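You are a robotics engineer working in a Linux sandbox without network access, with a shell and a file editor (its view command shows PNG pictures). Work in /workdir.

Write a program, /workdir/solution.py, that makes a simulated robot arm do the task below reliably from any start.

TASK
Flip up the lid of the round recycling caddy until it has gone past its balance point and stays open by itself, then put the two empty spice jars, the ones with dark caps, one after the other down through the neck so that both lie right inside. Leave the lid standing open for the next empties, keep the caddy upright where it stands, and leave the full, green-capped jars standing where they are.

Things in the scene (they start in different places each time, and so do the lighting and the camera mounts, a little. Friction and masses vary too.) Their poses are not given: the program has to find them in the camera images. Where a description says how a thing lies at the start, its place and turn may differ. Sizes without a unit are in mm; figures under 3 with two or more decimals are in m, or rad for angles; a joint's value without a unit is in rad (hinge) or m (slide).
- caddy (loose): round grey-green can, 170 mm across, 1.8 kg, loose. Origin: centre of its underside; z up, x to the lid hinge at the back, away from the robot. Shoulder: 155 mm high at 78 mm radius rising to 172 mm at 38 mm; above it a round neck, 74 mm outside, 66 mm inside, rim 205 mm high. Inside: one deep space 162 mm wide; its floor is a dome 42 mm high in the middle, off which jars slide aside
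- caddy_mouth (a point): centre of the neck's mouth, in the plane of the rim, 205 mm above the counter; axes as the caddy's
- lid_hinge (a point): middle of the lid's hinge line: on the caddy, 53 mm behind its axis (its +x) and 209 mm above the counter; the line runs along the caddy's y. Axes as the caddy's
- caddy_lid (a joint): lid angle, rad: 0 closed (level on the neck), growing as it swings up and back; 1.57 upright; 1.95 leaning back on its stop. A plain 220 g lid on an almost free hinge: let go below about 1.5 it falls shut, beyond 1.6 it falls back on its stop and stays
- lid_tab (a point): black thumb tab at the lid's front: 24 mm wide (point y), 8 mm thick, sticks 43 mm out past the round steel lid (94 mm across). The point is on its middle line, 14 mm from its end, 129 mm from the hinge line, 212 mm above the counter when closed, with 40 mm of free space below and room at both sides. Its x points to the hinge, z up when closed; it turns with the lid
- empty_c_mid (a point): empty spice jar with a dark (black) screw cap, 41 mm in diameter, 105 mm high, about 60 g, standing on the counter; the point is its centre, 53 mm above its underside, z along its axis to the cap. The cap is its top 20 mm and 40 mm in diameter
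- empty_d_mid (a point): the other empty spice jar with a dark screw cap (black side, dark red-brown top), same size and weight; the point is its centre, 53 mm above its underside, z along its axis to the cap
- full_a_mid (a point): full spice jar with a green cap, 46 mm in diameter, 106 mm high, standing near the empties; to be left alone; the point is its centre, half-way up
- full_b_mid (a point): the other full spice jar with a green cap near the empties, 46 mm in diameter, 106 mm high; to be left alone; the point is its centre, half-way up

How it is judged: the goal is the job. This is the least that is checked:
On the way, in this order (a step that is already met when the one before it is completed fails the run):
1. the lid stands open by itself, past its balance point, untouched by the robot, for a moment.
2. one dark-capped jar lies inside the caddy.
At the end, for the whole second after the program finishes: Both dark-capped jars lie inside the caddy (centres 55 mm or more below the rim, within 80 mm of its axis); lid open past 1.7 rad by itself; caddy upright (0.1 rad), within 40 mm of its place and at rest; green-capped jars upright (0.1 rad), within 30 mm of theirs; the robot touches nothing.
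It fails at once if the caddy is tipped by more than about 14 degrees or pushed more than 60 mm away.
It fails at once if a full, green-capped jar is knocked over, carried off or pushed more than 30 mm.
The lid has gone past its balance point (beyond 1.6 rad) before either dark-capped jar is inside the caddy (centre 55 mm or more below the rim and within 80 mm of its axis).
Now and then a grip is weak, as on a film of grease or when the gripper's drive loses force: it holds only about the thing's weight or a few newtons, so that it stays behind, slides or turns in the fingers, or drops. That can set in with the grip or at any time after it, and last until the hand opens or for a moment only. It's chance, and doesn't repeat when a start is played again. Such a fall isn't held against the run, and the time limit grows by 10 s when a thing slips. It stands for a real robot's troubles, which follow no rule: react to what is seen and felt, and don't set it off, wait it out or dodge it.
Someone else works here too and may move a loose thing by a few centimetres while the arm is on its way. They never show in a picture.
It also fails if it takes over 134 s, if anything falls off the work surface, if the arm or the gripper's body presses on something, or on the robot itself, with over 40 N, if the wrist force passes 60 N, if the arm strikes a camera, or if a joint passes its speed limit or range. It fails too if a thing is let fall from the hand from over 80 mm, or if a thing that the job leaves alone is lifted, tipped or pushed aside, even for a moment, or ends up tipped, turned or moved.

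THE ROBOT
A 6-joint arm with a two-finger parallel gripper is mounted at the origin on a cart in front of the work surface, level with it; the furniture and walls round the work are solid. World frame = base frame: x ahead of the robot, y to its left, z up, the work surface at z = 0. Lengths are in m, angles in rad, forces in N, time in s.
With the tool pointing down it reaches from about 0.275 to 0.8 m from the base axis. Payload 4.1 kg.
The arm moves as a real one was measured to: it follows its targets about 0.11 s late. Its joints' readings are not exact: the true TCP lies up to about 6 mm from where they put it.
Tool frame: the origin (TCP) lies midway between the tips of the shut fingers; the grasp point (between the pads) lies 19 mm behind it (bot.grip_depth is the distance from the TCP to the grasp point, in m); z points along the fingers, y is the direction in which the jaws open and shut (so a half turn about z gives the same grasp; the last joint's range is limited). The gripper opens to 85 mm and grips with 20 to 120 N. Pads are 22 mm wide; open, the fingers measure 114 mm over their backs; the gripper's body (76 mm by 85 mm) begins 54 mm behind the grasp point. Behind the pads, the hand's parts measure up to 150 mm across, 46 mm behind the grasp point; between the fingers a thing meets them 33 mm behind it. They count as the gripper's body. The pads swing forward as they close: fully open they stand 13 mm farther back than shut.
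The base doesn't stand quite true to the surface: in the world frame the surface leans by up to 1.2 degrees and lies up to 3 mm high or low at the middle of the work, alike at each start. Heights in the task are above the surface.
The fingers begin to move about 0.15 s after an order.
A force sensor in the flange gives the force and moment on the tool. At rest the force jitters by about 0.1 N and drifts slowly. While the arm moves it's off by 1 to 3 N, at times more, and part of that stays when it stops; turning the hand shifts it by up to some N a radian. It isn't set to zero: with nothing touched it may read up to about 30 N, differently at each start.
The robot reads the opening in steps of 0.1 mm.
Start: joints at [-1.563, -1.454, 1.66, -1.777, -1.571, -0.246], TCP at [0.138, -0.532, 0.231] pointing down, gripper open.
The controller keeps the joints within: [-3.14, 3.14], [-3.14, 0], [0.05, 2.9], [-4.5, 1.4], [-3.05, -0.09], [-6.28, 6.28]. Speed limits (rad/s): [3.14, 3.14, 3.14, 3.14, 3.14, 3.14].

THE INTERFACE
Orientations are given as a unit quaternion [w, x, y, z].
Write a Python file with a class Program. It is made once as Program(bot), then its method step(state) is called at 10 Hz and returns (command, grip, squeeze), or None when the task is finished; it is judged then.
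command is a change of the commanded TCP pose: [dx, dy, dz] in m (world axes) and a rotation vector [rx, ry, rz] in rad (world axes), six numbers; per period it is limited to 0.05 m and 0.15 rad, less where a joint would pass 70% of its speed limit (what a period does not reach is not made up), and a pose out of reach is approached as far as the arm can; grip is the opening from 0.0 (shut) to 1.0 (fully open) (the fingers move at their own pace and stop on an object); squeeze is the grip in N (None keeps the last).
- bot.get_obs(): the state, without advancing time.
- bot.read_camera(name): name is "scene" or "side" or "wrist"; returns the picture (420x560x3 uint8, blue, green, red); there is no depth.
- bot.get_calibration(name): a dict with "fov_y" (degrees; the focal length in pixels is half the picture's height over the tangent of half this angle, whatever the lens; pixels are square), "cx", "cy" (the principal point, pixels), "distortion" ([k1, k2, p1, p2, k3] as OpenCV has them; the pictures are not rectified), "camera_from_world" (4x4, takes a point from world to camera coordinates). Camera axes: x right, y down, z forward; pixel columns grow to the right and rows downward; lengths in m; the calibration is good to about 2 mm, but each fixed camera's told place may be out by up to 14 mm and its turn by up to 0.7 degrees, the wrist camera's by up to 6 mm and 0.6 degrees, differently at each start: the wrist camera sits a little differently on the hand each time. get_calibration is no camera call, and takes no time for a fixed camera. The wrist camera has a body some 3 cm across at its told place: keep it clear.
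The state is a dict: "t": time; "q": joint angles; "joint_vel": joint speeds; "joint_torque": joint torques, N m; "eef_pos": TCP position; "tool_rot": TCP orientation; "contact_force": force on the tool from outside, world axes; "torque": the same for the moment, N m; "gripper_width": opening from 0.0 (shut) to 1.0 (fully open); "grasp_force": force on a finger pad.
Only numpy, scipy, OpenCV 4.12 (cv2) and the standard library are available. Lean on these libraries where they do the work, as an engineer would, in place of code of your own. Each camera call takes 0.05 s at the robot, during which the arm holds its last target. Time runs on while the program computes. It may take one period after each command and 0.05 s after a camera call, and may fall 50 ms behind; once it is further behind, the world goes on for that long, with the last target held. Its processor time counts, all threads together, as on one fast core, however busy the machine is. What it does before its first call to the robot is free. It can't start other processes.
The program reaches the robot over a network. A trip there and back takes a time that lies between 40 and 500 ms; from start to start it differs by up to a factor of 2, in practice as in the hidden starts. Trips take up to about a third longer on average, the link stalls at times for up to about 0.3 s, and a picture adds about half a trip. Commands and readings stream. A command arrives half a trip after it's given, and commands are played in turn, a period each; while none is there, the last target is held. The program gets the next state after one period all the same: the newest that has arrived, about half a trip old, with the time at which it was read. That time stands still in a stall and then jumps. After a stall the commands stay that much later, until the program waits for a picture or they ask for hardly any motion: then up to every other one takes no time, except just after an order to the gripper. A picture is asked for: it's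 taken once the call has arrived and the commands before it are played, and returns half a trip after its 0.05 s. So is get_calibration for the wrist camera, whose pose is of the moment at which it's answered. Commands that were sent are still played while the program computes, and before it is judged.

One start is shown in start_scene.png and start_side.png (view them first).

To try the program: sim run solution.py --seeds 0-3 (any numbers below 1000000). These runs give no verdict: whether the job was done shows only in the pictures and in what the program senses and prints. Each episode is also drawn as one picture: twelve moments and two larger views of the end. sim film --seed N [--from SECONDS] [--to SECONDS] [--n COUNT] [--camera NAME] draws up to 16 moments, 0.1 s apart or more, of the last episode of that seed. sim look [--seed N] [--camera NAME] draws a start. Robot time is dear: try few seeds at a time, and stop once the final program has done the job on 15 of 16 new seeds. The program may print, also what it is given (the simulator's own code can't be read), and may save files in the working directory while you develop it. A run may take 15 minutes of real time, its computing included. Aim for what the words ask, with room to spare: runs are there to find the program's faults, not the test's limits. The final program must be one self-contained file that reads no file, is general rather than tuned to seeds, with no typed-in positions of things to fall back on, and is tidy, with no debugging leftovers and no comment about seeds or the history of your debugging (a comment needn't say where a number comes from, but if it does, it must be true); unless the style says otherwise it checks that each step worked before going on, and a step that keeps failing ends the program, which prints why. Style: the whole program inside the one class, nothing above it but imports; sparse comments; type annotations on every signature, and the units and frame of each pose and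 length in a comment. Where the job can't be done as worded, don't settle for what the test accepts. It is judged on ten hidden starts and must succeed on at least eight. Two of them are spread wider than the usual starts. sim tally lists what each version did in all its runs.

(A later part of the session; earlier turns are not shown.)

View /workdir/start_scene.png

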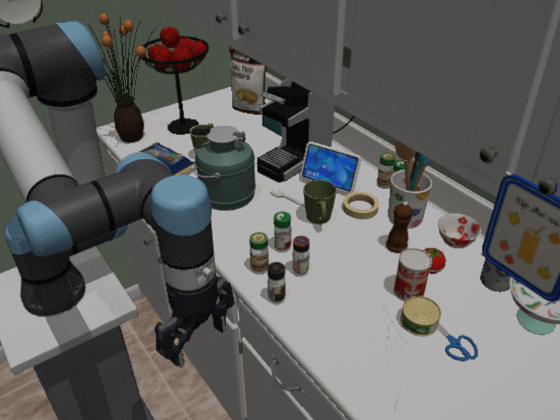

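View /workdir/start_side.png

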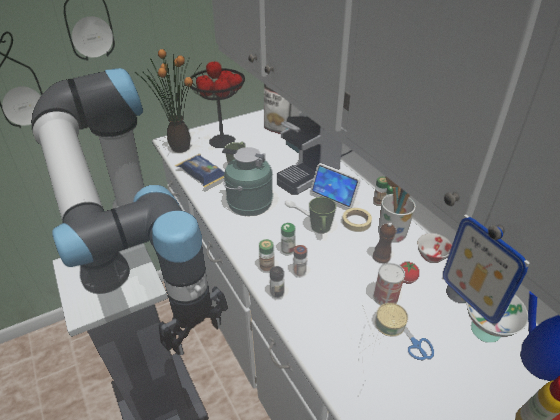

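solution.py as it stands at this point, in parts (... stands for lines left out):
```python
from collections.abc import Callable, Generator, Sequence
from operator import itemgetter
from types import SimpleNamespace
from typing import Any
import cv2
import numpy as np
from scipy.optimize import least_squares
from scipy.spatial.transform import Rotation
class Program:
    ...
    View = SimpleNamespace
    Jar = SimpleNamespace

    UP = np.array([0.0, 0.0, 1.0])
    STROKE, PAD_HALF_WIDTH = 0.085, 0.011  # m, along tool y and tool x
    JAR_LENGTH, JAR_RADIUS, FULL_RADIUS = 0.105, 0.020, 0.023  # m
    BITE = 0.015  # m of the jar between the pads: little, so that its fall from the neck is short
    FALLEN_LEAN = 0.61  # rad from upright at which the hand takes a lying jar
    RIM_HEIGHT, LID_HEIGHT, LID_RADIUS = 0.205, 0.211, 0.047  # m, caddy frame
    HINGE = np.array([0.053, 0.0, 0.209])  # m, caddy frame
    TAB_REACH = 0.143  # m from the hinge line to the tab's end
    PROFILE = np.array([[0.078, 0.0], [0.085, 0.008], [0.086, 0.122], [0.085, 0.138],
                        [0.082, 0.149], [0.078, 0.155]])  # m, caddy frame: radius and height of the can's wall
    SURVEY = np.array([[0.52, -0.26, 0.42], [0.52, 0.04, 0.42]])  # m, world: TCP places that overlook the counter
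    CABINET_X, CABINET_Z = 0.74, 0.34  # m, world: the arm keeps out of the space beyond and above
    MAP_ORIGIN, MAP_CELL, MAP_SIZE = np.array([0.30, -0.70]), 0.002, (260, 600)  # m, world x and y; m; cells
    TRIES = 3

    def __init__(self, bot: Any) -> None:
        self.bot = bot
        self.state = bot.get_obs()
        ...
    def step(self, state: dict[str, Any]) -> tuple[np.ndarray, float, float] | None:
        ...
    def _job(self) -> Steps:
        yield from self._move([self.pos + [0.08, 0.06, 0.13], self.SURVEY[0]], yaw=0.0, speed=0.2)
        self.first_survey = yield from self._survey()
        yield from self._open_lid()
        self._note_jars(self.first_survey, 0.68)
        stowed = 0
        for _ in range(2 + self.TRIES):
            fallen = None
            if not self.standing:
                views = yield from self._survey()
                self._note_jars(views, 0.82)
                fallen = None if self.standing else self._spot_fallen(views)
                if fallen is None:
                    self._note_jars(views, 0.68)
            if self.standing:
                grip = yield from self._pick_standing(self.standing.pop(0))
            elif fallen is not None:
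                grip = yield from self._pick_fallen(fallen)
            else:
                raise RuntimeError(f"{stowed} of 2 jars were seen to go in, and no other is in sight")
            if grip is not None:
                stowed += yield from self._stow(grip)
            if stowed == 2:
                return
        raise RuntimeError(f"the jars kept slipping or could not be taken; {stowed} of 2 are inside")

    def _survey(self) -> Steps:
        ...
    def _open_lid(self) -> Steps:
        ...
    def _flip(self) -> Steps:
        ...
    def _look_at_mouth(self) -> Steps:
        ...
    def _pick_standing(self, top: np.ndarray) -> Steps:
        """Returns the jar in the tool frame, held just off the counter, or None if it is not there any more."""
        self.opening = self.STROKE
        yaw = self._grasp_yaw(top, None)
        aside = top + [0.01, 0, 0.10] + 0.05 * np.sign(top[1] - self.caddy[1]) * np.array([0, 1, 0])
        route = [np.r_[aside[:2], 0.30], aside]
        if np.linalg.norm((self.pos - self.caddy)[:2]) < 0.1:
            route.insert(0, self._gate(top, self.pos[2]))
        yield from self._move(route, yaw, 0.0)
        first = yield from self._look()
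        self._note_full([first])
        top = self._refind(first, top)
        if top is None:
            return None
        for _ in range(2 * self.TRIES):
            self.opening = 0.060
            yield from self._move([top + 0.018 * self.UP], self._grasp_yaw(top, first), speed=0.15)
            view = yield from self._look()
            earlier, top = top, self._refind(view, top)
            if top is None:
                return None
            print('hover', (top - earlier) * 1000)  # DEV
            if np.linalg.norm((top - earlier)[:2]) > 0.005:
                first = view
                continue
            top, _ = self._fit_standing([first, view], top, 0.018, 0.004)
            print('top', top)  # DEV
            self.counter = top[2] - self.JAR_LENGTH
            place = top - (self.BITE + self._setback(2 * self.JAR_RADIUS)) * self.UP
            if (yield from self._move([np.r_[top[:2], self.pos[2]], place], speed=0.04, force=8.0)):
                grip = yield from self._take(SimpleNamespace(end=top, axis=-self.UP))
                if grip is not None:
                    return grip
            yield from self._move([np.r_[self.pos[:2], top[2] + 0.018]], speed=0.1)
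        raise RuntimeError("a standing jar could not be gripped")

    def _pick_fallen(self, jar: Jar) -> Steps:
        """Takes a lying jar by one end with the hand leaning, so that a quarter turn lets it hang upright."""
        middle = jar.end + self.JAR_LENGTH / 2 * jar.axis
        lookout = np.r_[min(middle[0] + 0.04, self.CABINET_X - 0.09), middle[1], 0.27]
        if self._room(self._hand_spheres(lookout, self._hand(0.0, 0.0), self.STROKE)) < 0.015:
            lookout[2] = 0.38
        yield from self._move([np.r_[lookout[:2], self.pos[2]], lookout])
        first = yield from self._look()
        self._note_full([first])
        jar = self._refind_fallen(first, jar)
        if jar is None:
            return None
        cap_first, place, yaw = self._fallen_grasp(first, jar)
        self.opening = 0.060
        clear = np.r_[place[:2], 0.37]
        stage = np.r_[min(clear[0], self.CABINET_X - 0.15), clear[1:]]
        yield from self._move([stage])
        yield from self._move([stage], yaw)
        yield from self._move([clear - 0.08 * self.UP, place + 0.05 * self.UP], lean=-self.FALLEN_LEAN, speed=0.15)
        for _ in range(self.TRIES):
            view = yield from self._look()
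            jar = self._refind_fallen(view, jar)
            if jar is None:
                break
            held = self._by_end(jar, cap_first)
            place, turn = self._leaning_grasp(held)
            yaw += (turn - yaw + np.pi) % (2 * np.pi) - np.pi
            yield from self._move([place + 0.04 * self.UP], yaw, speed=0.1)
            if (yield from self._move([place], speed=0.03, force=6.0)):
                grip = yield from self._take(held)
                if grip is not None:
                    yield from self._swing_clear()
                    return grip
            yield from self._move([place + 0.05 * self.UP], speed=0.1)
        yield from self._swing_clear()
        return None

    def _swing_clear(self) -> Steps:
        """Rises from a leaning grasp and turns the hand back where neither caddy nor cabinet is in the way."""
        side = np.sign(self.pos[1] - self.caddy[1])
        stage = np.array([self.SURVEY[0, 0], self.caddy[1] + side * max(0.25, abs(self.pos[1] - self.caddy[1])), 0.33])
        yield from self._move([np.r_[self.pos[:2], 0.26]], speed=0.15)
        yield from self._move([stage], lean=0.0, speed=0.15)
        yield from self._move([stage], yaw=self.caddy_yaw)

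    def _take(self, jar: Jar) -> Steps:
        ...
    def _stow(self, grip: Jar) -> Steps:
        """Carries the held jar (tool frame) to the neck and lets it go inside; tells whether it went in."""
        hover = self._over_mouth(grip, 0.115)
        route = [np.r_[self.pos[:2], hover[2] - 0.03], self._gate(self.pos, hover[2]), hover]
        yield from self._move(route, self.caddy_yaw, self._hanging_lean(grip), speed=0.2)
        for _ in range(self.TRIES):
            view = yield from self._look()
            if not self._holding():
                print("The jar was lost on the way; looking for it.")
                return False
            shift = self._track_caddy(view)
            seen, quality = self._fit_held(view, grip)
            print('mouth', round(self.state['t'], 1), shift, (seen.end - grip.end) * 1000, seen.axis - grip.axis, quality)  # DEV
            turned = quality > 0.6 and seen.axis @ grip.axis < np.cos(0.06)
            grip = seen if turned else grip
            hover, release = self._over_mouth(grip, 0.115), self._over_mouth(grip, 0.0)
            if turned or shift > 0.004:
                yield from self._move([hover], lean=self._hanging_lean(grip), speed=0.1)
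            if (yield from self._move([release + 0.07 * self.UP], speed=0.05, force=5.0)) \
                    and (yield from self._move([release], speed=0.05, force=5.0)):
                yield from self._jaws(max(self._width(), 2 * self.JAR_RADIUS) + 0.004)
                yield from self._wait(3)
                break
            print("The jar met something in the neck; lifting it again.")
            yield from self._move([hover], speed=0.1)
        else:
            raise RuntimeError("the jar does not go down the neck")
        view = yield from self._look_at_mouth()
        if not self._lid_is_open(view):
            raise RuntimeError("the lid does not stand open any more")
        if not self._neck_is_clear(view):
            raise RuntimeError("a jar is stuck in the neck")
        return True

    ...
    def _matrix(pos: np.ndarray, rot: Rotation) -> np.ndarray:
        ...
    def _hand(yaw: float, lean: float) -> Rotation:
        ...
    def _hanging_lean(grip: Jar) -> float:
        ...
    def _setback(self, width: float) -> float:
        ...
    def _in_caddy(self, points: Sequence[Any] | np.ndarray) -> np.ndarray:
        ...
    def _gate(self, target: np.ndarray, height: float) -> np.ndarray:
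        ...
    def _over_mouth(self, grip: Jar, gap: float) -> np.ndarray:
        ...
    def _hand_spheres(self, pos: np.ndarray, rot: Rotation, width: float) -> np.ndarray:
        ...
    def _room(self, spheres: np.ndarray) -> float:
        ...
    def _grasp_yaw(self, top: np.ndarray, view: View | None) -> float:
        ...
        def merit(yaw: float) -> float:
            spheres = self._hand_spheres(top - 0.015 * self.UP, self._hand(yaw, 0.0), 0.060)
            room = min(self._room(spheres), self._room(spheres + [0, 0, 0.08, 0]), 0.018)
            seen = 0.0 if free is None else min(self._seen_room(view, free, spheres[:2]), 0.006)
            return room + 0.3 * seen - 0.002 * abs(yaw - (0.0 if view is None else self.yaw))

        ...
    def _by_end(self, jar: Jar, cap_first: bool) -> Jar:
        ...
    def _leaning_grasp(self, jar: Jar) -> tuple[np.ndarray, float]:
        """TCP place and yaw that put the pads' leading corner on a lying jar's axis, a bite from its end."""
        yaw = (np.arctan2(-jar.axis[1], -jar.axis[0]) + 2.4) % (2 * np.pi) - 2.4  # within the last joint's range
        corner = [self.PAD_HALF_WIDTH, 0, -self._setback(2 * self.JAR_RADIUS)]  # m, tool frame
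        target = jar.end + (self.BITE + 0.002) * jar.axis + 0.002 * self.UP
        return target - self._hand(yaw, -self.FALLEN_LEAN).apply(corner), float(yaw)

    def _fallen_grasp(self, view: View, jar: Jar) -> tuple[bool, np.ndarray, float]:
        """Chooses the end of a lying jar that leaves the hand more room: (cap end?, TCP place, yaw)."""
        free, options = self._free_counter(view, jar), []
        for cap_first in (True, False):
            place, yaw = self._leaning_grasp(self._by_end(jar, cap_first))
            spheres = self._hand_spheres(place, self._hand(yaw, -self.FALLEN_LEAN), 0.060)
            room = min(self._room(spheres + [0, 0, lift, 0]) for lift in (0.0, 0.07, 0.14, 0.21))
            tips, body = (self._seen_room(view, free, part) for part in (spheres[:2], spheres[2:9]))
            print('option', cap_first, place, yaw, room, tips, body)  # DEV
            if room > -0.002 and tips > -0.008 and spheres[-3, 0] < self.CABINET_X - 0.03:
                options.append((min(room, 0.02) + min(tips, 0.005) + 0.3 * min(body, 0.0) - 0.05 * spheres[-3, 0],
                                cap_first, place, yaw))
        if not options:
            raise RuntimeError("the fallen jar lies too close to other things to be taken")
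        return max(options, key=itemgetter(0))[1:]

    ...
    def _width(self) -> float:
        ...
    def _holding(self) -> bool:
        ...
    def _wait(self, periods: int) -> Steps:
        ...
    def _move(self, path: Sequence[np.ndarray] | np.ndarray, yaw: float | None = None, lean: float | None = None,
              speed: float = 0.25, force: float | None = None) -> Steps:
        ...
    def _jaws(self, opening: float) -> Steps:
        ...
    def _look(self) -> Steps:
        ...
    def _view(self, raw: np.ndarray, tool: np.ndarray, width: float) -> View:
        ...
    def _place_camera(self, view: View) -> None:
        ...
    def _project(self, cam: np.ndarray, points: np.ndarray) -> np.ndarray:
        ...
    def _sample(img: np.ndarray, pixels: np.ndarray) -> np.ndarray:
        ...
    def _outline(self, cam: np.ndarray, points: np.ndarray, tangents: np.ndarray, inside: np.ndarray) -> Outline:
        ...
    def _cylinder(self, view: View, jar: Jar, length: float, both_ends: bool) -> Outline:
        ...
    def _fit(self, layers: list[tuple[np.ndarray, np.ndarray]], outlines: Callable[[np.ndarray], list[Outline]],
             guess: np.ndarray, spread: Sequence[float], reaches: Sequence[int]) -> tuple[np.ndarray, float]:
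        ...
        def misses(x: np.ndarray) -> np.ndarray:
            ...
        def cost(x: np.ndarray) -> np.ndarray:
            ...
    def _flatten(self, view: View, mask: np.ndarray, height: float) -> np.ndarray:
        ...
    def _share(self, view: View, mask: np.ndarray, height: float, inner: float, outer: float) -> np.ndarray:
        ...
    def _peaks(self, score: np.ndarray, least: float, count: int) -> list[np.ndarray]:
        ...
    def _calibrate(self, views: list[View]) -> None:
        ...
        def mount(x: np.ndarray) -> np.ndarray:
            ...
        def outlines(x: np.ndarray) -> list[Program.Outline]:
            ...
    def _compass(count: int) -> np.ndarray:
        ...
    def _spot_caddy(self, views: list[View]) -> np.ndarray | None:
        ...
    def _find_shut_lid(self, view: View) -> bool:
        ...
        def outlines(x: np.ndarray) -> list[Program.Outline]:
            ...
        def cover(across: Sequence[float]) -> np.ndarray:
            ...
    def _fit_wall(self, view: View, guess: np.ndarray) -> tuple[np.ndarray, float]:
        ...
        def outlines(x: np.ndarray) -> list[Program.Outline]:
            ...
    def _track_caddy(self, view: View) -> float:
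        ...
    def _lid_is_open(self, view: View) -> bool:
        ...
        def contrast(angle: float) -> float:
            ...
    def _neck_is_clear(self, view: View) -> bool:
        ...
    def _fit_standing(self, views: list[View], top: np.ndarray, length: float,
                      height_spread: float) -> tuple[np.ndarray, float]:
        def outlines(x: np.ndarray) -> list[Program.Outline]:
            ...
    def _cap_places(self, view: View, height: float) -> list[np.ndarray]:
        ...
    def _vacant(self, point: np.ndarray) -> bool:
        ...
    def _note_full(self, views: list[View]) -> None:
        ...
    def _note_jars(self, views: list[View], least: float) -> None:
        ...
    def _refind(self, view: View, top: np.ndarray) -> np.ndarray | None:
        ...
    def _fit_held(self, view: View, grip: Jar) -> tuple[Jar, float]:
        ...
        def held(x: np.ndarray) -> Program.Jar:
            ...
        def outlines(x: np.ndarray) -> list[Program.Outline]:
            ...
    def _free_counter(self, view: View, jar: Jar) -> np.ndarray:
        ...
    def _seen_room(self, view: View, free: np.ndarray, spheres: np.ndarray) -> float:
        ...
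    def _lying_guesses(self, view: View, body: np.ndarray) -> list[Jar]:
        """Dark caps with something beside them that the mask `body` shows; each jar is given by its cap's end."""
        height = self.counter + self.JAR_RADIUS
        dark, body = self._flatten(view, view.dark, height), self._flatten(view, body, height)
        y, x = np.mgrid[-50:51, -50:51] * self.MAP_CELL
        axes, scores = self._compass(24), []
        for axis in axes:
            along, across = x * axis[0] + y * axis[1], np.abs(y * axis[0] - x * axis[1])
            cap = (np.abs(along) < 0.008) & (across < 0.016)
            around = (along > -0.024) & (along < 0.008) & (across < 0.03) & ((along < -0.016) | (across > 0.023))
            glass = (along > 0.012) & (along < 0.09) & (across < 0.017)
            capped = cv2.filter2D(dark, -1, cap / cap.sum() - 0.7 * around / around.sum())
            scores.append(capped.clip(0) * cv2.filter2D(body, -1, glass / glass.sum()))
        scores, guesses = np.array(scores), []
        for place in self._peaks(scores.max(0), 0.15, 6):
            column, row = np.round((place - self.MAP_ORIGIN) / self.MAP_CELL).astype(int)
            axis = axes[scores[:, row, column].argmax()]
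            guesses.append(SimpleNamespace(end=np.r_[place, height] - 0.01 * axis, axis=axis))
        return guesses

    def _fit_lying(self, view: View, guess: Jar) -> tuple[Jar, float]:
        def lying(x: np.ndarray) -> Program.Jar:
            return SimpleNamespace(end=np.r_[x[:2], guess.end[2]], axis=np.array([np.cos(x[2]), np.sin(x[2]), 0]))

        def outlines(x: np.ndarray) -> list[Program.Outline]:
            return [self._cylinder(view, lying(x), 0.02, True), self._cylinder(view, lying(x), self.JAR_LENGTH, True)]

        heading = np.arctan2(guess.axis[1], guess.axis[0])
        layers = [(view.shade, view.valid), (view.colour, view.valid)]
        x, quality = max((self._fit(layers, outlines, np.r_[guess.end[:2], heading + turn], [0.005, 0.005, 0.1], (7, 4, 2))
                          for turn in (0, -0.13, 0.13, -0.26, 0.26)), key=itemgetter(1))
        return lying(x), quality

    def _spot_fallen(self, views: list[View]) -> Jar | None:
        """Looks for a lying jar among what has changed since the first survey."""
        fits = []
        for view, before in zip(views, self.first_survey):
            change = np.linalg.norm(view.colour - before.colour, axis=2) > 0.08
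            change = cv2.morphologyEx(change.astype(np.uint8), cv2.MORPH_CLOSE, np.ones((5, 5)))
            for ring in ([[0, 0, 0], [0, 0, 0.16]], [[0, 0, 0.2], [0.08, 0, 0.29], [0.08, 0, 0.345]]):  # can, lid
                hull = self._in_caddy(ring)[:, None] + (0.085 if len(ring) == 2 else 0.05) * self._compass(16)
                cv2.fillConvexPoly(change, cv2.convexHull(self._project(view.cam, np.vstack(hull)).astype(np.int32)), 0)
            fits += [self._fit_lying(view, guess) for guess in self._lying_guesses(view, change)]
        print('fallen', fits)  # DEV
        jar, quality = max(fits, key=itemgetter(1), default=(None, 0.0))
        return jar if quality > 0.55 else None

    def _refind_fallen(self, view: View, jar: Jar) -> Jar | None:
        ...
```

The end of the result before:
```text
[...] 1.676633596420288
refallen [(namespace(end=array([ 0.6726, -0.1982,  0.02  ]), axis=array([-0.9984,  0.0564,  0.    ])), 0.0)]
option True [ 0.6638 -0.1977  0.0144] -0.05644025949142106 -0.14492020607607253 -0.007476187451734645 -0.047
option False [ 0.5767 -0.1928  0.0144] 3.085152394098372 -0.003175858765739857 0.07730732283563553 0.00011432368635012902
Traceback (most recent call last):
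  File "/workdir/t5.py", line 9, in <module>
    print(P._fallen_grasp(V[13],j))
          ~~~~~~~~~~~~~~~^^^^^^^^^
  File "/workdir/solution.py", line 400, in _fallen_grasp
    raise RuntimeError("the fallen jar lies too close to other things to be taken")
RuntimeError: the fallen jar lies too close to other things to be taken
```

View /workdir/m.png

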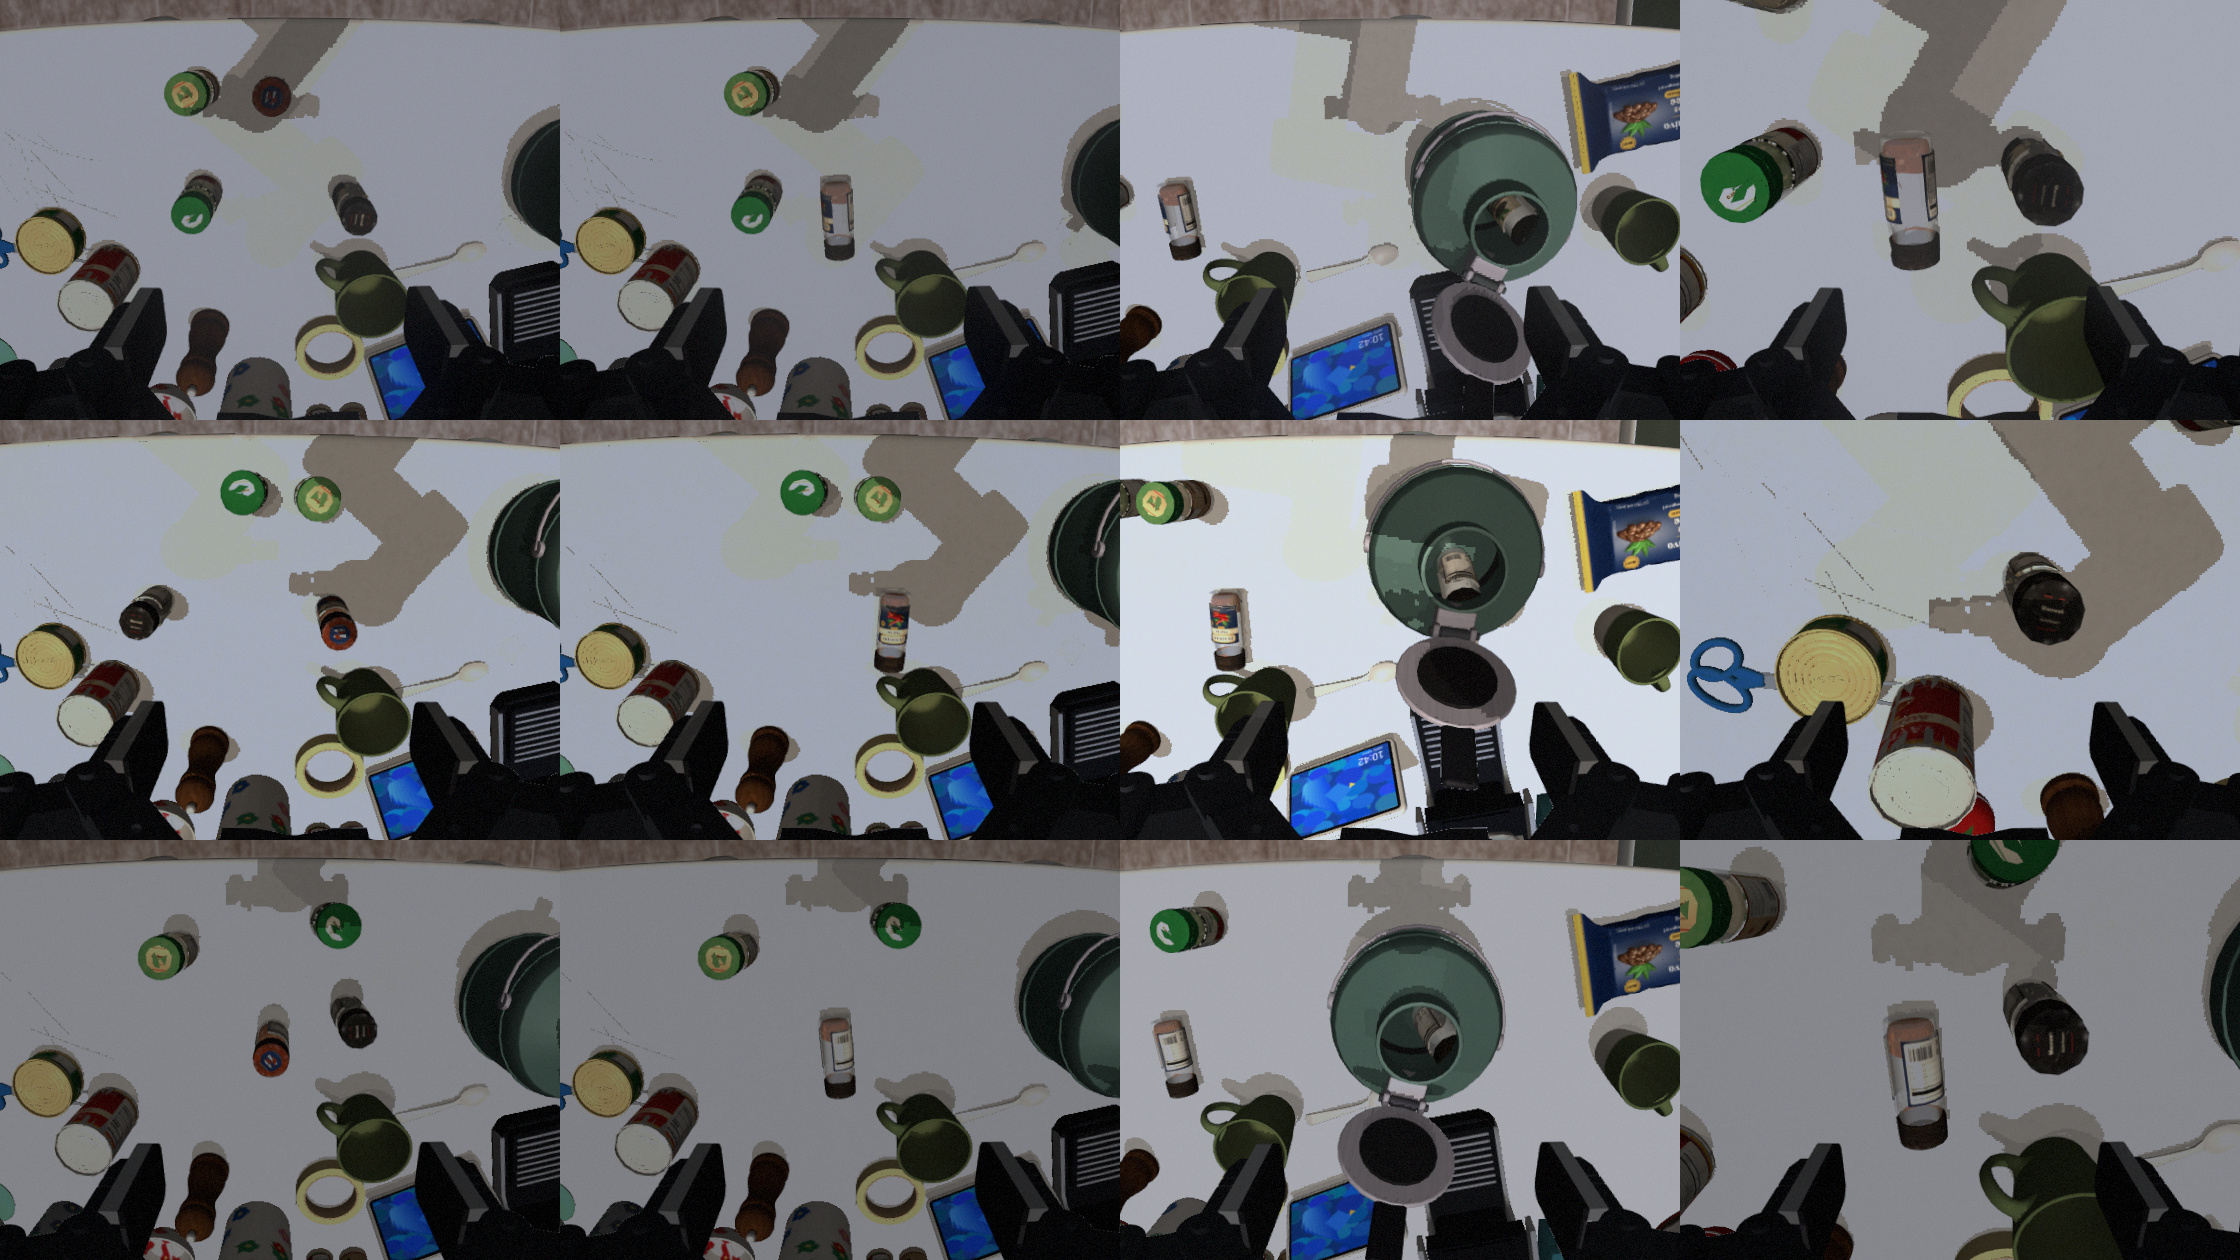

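```bash
cd /workdir; python - <<'E'
s=open('solution.py').read()
def rep(a,b):
    global s
    assert s.count(a)==1,(s.count(a),a); s=s.replace(a,b)
a=s.index("    def _pick_fallen"); b=s.index("        for _ in range(self.TRIES):\n            view = yield from self._look()\n            jar = self._refind_fallen")
s=s[:a]+'''    def _pick_fallen(self, jar: Jar, survey: View) -> Steps:
        """Takes a lying jar by one end with the hand leaning, so that a quarter turn lets it hang upright."""
        for _ in range(2):
            middle = jar.end + self.JAR_LENGTH / 2 * jar.axis
            lookout = np.r_[min(middle[0] + 0.04, self.CABINET_X - 0.09), middle[1], 0.27]
            if self._room(self._hand_spheres(lookout, self._hand(0.0, 0.0), self.STROKE)) < 0.015:
                lookout[2] = 0.38
            yield from self._move([np.r_[lookout[:2], max(self.pos[2], lookout[2])], lookout], yaw=0.0)
            view = yield from self._look()
            self._note_full([view])
            jar = self._refind_fallen(view, jar)
            if jar is None:
                return None
            cap_first = self._roomier_end(view, jar)
            if cap_first is not None:
                break
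            jar = yield from self._shift_fallen(view, jar, survey)
        else:
            return None
        place, yaw = self._leaning_grasp(self._by_end(jar, cap_first))
        stage = np.r_[min(place[0], self.CABINET_X - 0.15), place[1], 0.36]
        self.opening = self.APPROACH_OPENING
        yield from self._move([stage])
        yield from self._move([stage], yaw)
        yield from self._move([np.r_[place[:2], 0.26]], lean=-self.FALLEN_LEAN)
        yield from self._move([place + 0.05 * self.UP], speed=0.15)
'''+s[b:]
rep("""    def _swing_clear(""",'''    def _shift_fallen(self, view: View, jar: Jar, survey: View) -> Steps:
        """Lays a hemmed-in jar down where a leaning hand has room; returns where it should now lie."""
        free, yaw = self._free_counter(view, jar), np.arctan(jar.axis[1] / (jar.axis[0] + 1e-9))
        low = (0.011 - self.JAR_RADIUS) * self.UP

        def room(along: float) -> float:
            spheres = self._hand_spheres(jar.end + along * jar.axis + low, self._hand(yaw, 0.0), self.APPROACH_OPENING)
            return min(self._room(spheres), self._room(spheres + [0, 0, 0.1, 0]),
                       self._seen_room(view, free, spheres[:2]) + 0.005, 0.01) - 0.02 * abs(along - 0.05)

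        along = max(np.linspace(0.01, 0.09, 9), key=room)
        spot = self._free_spot(survey, jar)
        print('shift', along, room(along), spot)  # DEV
        if room(along) < -0.003 or spot is None:
            raise RuntimeError("the fallen jar lies too close to other things to be taken")
        print("The fallen jar is hemmed in; laying it somewhere freer.")
        laid = self._by_end(spot, jar.axis[0] > 0)
        start, goal = (pose.end + along * pose.axis + low for pose in (jar, laid))
        self.opening = self.APPROACH_OPENING
        yield from self._move([np.r_[start[:2], self.pos[2]], np.r_[start[:2], 0.2]], yaw)
        yield from self._move([start + 0.04 * self.UP], speed=0.15)
        if (yield from self._move([start], speed=0.03, force=6.0)):
            yield from self._jaws(0.0)
        if self._holding():
            yield from self._move([np.r_[start[:2], 0.14]], speed=0.12)
            yield from self._move([np.r_[goal[:2], 0.14]], yaw=0.0, speed=0.15)
            yield from self._move([goal + 0.03 * self.UP], speed=0.12)
            yield from self._move([goal + 0.002 * self.UP], speed=0.03, force=4.0)
            jar = laid
        yield from self._jaws(self.APPROACH_OPENING)
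        yield from self._move([np.r_[self.pos[:2], 0.25]])
        return jar

    def _swing_clear(''')
a=s.index("    def _fallen_grasp"); b=s.index("    # Motion")
s=s[:a]+'''    def _leaning_room(self, view: View, free: np.ndarray, jar: Jar) -> float:
        """Least gap (m) around the hand on its way down to a leaning grasp of this end of a lying jar."""
        place, yaw = self._leaning_grasp(jar)
        spheres = self._hand_spheres(place, self._hand(yaw, -self.FALLEN_LEAN), self.APPROACH_OPENING)
        on_counter = spheres[:9][spheres[:9, 0] > self.COUNTER_X + 0.03]
        return min(*(self._room(spheres + [0, 0, lift, 0]) for lift in (0.0, 0.08, 0.16, 0.24)),
                   self._seen_room(view, free, on_counter) + 0.008 if len(on_counter) else 1.0)

    def _roomier_end(self, view: View, jar: Jar) -> bool | None:
        """True for the cap's end of a lying jar, False for the other, None if the hand fits at neither."""
        free = self._free_counter(view, jar)
        cap, base = (self._leaning_room(view, free, self._by_end(jar, cap_first)) for cap_first in (True, False))
        print('ends', cap, base)  # DEV
        return bool(cap > base) if max(cap, base) > 0.003 else None

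    def _free_spot(self, survey: View, jar: Jar) -> Jar | None:
        """A place to lay the jar along world x, near to where it is and with room all around."""
        free, ahead, spots = self._free_counter(survey, jar), np.array([1.0, 0, 0]), []
        for x in np.arange(self.COUNTER_X + 0.08, self.CABINET_X - 0.16, 0.03):
            for y in survey.eye[1] + np.arange(-0.27, 0.2, 0.02):
                spot = SimpleNamespace(end=np.array([x, y, jar.end[2]]), axis=ahead)
                bed = np.array([[x + along, y, 0.03, 0.045] for along in (0.02, 0.05, 0.085)])
                room = min(self._room(bed + [0, 0, 0.04, 0.015]), self._seen_room(survey, free, bed))
                if room > 0:
                    room = min(room + 0.01, self._leaning_room(survey, free, spot), 0.025)
                    spots.append((room - 0.03 * np.linalg.norm(spot.end - jar.end), room, spot))
        _, room, spot = max(spots, key=itemgetter(0), default=(0.0, 0.0, None))
        return spot if room > 0.006 else None

'''+s[b:]
rep("self._pick_fallen(fallen)","self._pick_fallen(fallen, views[0])")
rep("self.opening = 0.060","self.opening = self.APPROACH_OPENING")
rep("self._hand(yaw, 0.0), 0.060)","self._hand(yaw, 0.0), self.APPROACH_OPENING)")
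rep("    FALLEN_LEAN =","    APPROACH_OPENING = 0.060  # m between the pads on the way down around a jar\n    FALLEN_LEAN =")
rep("    CABINET_X, CABINET_Z =","    COUNTER_X = 0.38  # m, world: the counter's front edge\n    CABINET_X, CABINET_Z =")
rep("return jar if quality > 0.55 else None","return jar if quality > 0.66 else None")
rep("self._peaks(scores.max(0), 0.15, 6)","self._peaks(scores.max(0), 0.15, 4)")
rep("for turn in (0, -0.13, 0.13, -0.26, 0.26))","for turn in (0, -0.17, 0.17))")
open('solution.py','w').write(s)
E
cat > drop.py <<'E'
    dropped=False
    def _stow(self,grip):
        if not self.dropped:
            self.dropped=True
            rng=np.random.default_rng(int(self.tag)); yaw=rng.uniform(-1.5,1.5); lean=rng.choice([-.3,.3]); print('DROP',yaw,lean)
            yield from self._move([np.r_[self.pos[:2],.24],[.54,self.pos[1],.24]],yaw=yaw,lean=lean)
            yield from self._jaws(.06); yield from self._wait(5)
            yield from self._move([self.pos],yaw=0,lean=0)
            return False
        return (yield from super()._stow(grip))
E
cat solution.py devtail.py drop.py > dev.py; sim run dev.py --seeds 7-10 | grep -v -e refind -e '^    fallen' | cut -c1-260
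```

```text
seed 7: ran (82.98 s, 2.28 s of it while the program computed)
  peaks (forces smoothed over 0.04 s; joint_speed as a share of its limit): {'wrist_N': 3.2, 'joint_speed': 0.47}
  printed:
    calib [-1.2694  0.6069 -1.5773 -6.0327 -0.594  -3.072 ] 1.0
    lid [0.5495 0.0831 0.2134] 0.8 -0.5585053606381855 0.8885362545649209 [-1.8189  0.8732 -3.0126] 0.8444444444444444
    wall [ 4.3951 -1.4313  1.0133] 0.7777777777777778
    open [0.14, 0.26, 0.61, 1.64, 1.72, 1.71]
    track [ 0.3969  0.4074 -0.    ] 0.9
    jar [ 0.4252 -0.4751  0.1048] 0.9833333333333333
    jar [ 0.4676 -0.1914  0.1051] 0.9666666666666667
    full [array([ 0.624, -0.186]), array([ 0.59 , -0.306])]
    hover [-0.2897  0.2866  0.5832]
    top [ 0.4246 -0.476   0.1055]
    held 27.7 0.03929806791569087 [0.0871 0.     0.2148] [-0.012   0.     -0.0001] 0.6595744680851063
    DROP -0.20209537659619325 -0.3
    hover [ 0.1382  0.6809 -0.796 ]
    top [ 0.4666 -0.1931  0.1068]
    held 38.6 0.03929806791569087 [0.1448 0.     0.2046] [-0.0198  0.     -0.0002] 0.7340425531914894
    track [ 0.2756 -0.0824  0.    ] 0.8666666666666667
    mouth 42.1 0.0002876287639721485 [ 0.0019  0.     -0.2715] [-0.0002  0.     -0.    ] 0.5217391304347826
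    open [0.06, 0.25, 1.45, 1.63, 1.67, 1.63]
    neck 0.55995685
    full [array([ 0.624, -0.186]), array([ 0.59 , -0.306])]
    refallen [(namespace(end=array([ 0.3914, -0.4367,  0.0218]), axis=array([ 0.9631, -0.2691,  0.    ])), 0.8693181818181818)]
    ends 0.17714423375625532 0.0062880937688229235
    refallen [(namespace(end=array([ 0.3899, -0.4375,  0.0218]), axis=array([ 0.9669, -0.255 ,  0.    ])), 0.7386363636363636)]
    held 69.9 0.039053220140515224 [ 0.8065 -0.      0.1695] [-0.0284  0.      0.0386] 0.7053571428571429
    Stopped: the caddy's outline cannot be made out
    TAG 14207816710 19
seed 8: ran (82.69 s, 2.19 s of it while the program computed)
  peaks (forces smoothed over 0.04 s; joint_speed as a share of its limit): {'wrist_N': 4.19, 'joint_speed': 0.49}; upsets: ['empty_c was moved 16 mm at 23.4 s']
  printed:
    calib [-1.8366  1.891  -1.1145 -5.666   2.4208  7.5187] 1.0
    lid [0.5754 0.0901 0.2136] 0.8 -0.33161255787892263 0.9346168239911397 [-2.0299  0.7625 -3.7963] 0.7555555555555555
    wall [ 3.647  -0.4071  2.6645] 0.7555555555555555
    open [-0.58, 0.0, 0.42, 1.5, 1.68, 1.69]
    track [-0.3177  0.7201  0.    ] 0.9
    jar [ 0.4313 -0.3297  0.1049] 0.9666666666666667
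    jar [ 0.4481 -0.1604  0.1046] 0.95
    full [array([ 0.55 , -0.194]), array([ 0.632, -0.378])]
    hover [ 7.3842 13.3096  2.9614]
    hover [ 0.4835  0.2327 -0.5791]
    top [ 0.4397 -0.3172  0.1081]
    held 29.4 0.03991018735362998 [0.2211 0.     0.3895] [-0.0311  0.     -0.0005] 0.78125
    DROP 0.7877424536981961 -0.3
    hover [ 0.377   0.5551 -0.3071]
    top [ 0.4486 -0.1607  0.1068]
    held 40.7 0.03929806791569087 [-0.0091  0.     -0.2108] [ 0.0012  0.     -0.    ] 0.7340425531914894
    track [ 0.6906 -0.1688  0.    ] 0.8
    mouth 44.1 0.0007109151880637193 [-0.024   0.     -0.8654] [ 0.0029  0.     -0.    ] 0.8404255319148937
    open [-0.6, -0.18, 1.1, 1.62, 1.72, 1.51]
    neck 0.5028076
    full [array([ 0.55 , -0.194]), array([ 0.632, -0.378])]
    refallen [(namespace(end=array([ 0.4371, -0.4283,  0.0218]), axis=array([0.6344, 0.773 , 0.    ])), 0.8125)]
    ends 0.03500607253427522 0.011856693262640418
    refallen [(namespace(end=array([ 0.4369, -0.4285,  0.0218]), axis=array([0.6621, 0.7494, 0.    ])), 0.7897727272727273)]
    held 71.8 0.039053220140515224 [ 0.8973 -0.      0.1599] [-0.0342  0.      0.046 ] 0.75
    Stopped: the caddy's outline cannot be made out
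    TAG 14207902714 20
seed 9: stopped at 134.01 s: out of time (134.01 s, 4.62 s of it while the program computed)
  peaks (forces smoothed over 0.04 s; joint_speed as a share of its limit): {'wrist_N': 4.1, 'joint_speed': 0.66}; upsets: ['empty_c was moved 22 mm at 22.4 s']
  printed:
    calib [ 2.7265  0.5764 -1.7129 -4.996   1.1381  1.2235] 1.0
    lid [0.5424 0.0914 0.2135] 0.7888888888888889 0.10471975511965978 0.8312574823697407 [-3.073   0.6987 -2.2712] 0.8
    wall [ 6.7369  0.4064 -3.4713] 0.8
    open [0.26, 0.35, 0.45, 0.8, 0.83, 0.84]
    track [-0.8948 -0.683  -0.    ] 0.8888888888888888
    jar [ 0.6084 -0.2452  0.1054] 0.9666666666666667
    full [array([ 0.47, -0.21]), array([ 0.43, -0.37])]
    hover [-18.4118  -9.157   -0.3867]
    hover [-0.0921 -0.4516 -0.528 ]
    top [ 0.5923 -0.2547  0.1066]
    held 28.0 0.03917564402810305 [0.176  0.     0.4661] [-0.025   0.     -0.0003] 0.6483516483516484
    DROP -1.0485854653154099 0.3
    full [array([ 0.47, -0.21]), array([ 0.43, -0.37])]
    refallen [(namespace(end=array([ 0.6188, -0.3893,  0.0216]), axis=array([-0.5471,  0.837 ,  0.    ])), 0.8522727272727273)]
    ends -0.02983539235925691 0.002043485042793676
    shift 0.05 0.01 namespace(end=array([ 0.49  , -0.4937,  0.0216]), axis=array([1., 0., 0.]))
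    The fallen jar is hemmed in; laying it somewhere freer.
    refallen [(namespace(end=array([ 0.5929, -0.4941,  0.0216]), axis=array([-0.9998,  0.0194,  0.    ])), 0.8579545454545454)]
    ends -0.06535137107478556 0.029190010117316485
    refallen [(namespace(end=array([ 0.5954, -0.4941,  0.0216]), axis=array([-0.9999,  0.0161,  0.    ])), 0.8295454545454546)]
    held 68.2 0.03929806791569087 [ 5.645  -0.      3.9501] [ 0.0036  0.     -0.0052] 0.4621212121212121
    The jar slipped in the fingers; gripping again.
    refallen [(namespace(end=array([ 0.5956, -0.4939,  0.0216]), axis=array([-1.    , -0.0084,  0.    ])), 0.8522727272727273)]
    held 75.8 0.03929806791569087 [ 5.5567 -0.      3.8905] [ 0.0045  0.     -0.0064] 0.49242424242424243
    The jar slipped in the fingers; gripping again.
    refallen [(namespace(end=array([ 0.5955, -0.4933,  0.0216]), axis=array([-0.9995, -0.0319,  0.    ])), 0.8295454545454546)]
    held 83.4 0.03929806791569087 [ 5.5084 -0.      3.8634] [ 0.0081  0.     -0.0118] 0.4732824427480916
    The jar slipped in the fingers; gripping again.
    full [array([ 0.47, -0.21]), array([ 0.43, -0.37])]
    miss [ 0.0055 -0.0117 -0.0064  0.0061  0.0067 -0.    ]
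    refallen [(namespace(end=array([ 0.5929, -0.4934,  0.0216]), axis=array([-0.9999, -0.0158,  0.    ])), 0.875)]
    ends -0.06540431323561674 0.030876589114380647
    refallen [(namespace(end=array([ 0.5954, -0.4928,  0.0216]), axis=array([-0.9984, -0.0557,  0.    ])), 0.8238636363636364)]
    held 116.0 0.03929806791569087 [ 5.6129 -0.      3.9347] [ 0.0085  0.     -0.0123] 0.45454545454545453
    The jar slipped in the fingers; gripping again.
    refallen [(namespace(end=array([ 0.5954, -0.4921,  0.0216]), axis=array([-0.9963, -0.0854,  0.    ])), 0.8409090909090909)]
    held 123.5 0.03929806791569087 [5.6828 0.     3.9794] [ 0.0062  0.     -0.009 ] 0.4772727272727273
    The jar slipped in the fingers; gripping again.
    refallen [(namespace(end=array([ 0.5954, -0.4914,  0.0216]), axis=array([-0.9936, -0.1128,  0.    ])), 0.8465909090909091)]
    held 130.9 0.03929806791569087 [6.2423 0.     4.367 ] [-0.0169  0.      0.0234] 0.4846153846153846
    The jar slipped in the fingers; gripping again.
seed 10: ran (115.93 s, 2.96 s of it while the program computed)
  peaks (forces smoothed over 0.04 s; joint_speed as a share of its limit): {'wrist_N': 3.66, 'joint_speed': 0.47}
  printed:
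    calib [-3.2897  2.7203  3.5751 -5.559  -2.0676 -3.1951] 1.0
    lid [ 0.5395 -0.0293  0.2124] 0.8 -0.6108652381980153 0.89699786901474 [-2.1944  0.256  -2.3617] 0.8222222222222222
    wall [ 5.0332 -1.9605 -1.6794] 0.7333333333333333
    open [-0.21, 0.06, 0.44, 1.59, 1.62, 1.61]
    track [-0.4618  1.3382 -0.    ] 0.9
    jar [ 0.4271 -0.2058  0.1045] 0.95
    jar [ 0.494  -0.3795  0.105 ] 0.9
    full [array([ 0.62, -0.17]), array([ 0.602, -0.376])]
    hover [ 0.6423  0.9927 -0.7149]
    top [ 0.4289 -0.2047  0.1066]
    held 27.9 0.03929806791569087 [-0.1012  0.     -0.6003] [ 0.0125  0.     -0.0001] 0.7717391304347826
    DROP -0.9747153362774675 0.3
    hover [ 0.2289  1.1772 -0.6425]
    top [ 0.4953 -0.379   0.1051]
    held 40.3 0.03929806791569087 [ 0.0538  0.     -0.6173] [-0.0066  0.     -0.    ] 0.6739130434782609
    track [ 0.5112 -0.127  -0.    ] 0.8202247191011236
    mouth 44.2 0.0005267752722080602 [-0.0252  0.     -0.9565] [ 0.003  0.    -0.   ] 0.5652173913043478
    open [-0.14, 0.03, 1.03, 1.56, 1.6, 1.59]
    neck 0.26100668
    full [array([ 0.62, -0.17]), array([ 0.602, -0.376])]
    refallen [(namespace(end=array([ 0.6148, -0.3426,  0.0201]), axis=array([-0.4528,  0.8916,  0.    ])), 0.875)]
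    ends -0.02751580427054672 -0.012094437769953129
    shift 0.05 0.009896567452756709 namespace(end=array([ 0.55  , -0.2677,  0.0201]), axis=array([1., 0., 0.]))
    The fallen jar is hemmed in; laying it somewhere freer.
    refallen [(namespace(end=array([ 0.6533, -0.268 ,  0.0201]), axis=array([-0.9999, -0.0155,  0.    ])), 0.8920454545454546)]
    ends -0.1257774518151012 0.0534519833557303
    refallen [(namespace(end=array([ 0.6548, -0.2683,  0.0201]), axis=array([-0.9995,  0.0304,  0.    ])), 0.8352272727272727)]
    held 87.5 0.03942049180327869 [ 5.9391 -0.      4.1387] [-0.0225 -0.      0.0309] 0.5538461538461539
    The jar slipped in the fingers; gripping again.
    refallen [(namespace(end=array([ 0.6551, -0.2688,  0.0201]), axis=array([-0.9988,  0.0498,  0.    ])), 0.8352272727272727)]
    held 95.7 0.03942049180327869 [5.6102 0.     3.8872] [-0.0243  0.      0.0332] 0.5625
    The jar slipped in the fingers; gripping again.
    refallen [(namespace(end=array([ 0.6549, -0.269 ,  0.0201]), axis=array([-0.9976,  0.0687,  0.    ])), 0.8352272727272727)]
    held 103.8 0.03942049180327869 [ 1.1582 -0.      0.5888] [-0.017   0.      0.0236] 0.5775862068965517
    Stopped: the caddy's outline cannot be made out
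    TAG 14207814700 24
seed 7 drawn, picture: /workdir/pics/film_15_7.png
seed 8 drawn, picture: /workdir/pics/film_15_8.png
seed 9 drawn, picture: /workdir/pics/film_15_9.png
seed 10 drawn, picture: /workdir/pics/film_15_10.png
4 run
```

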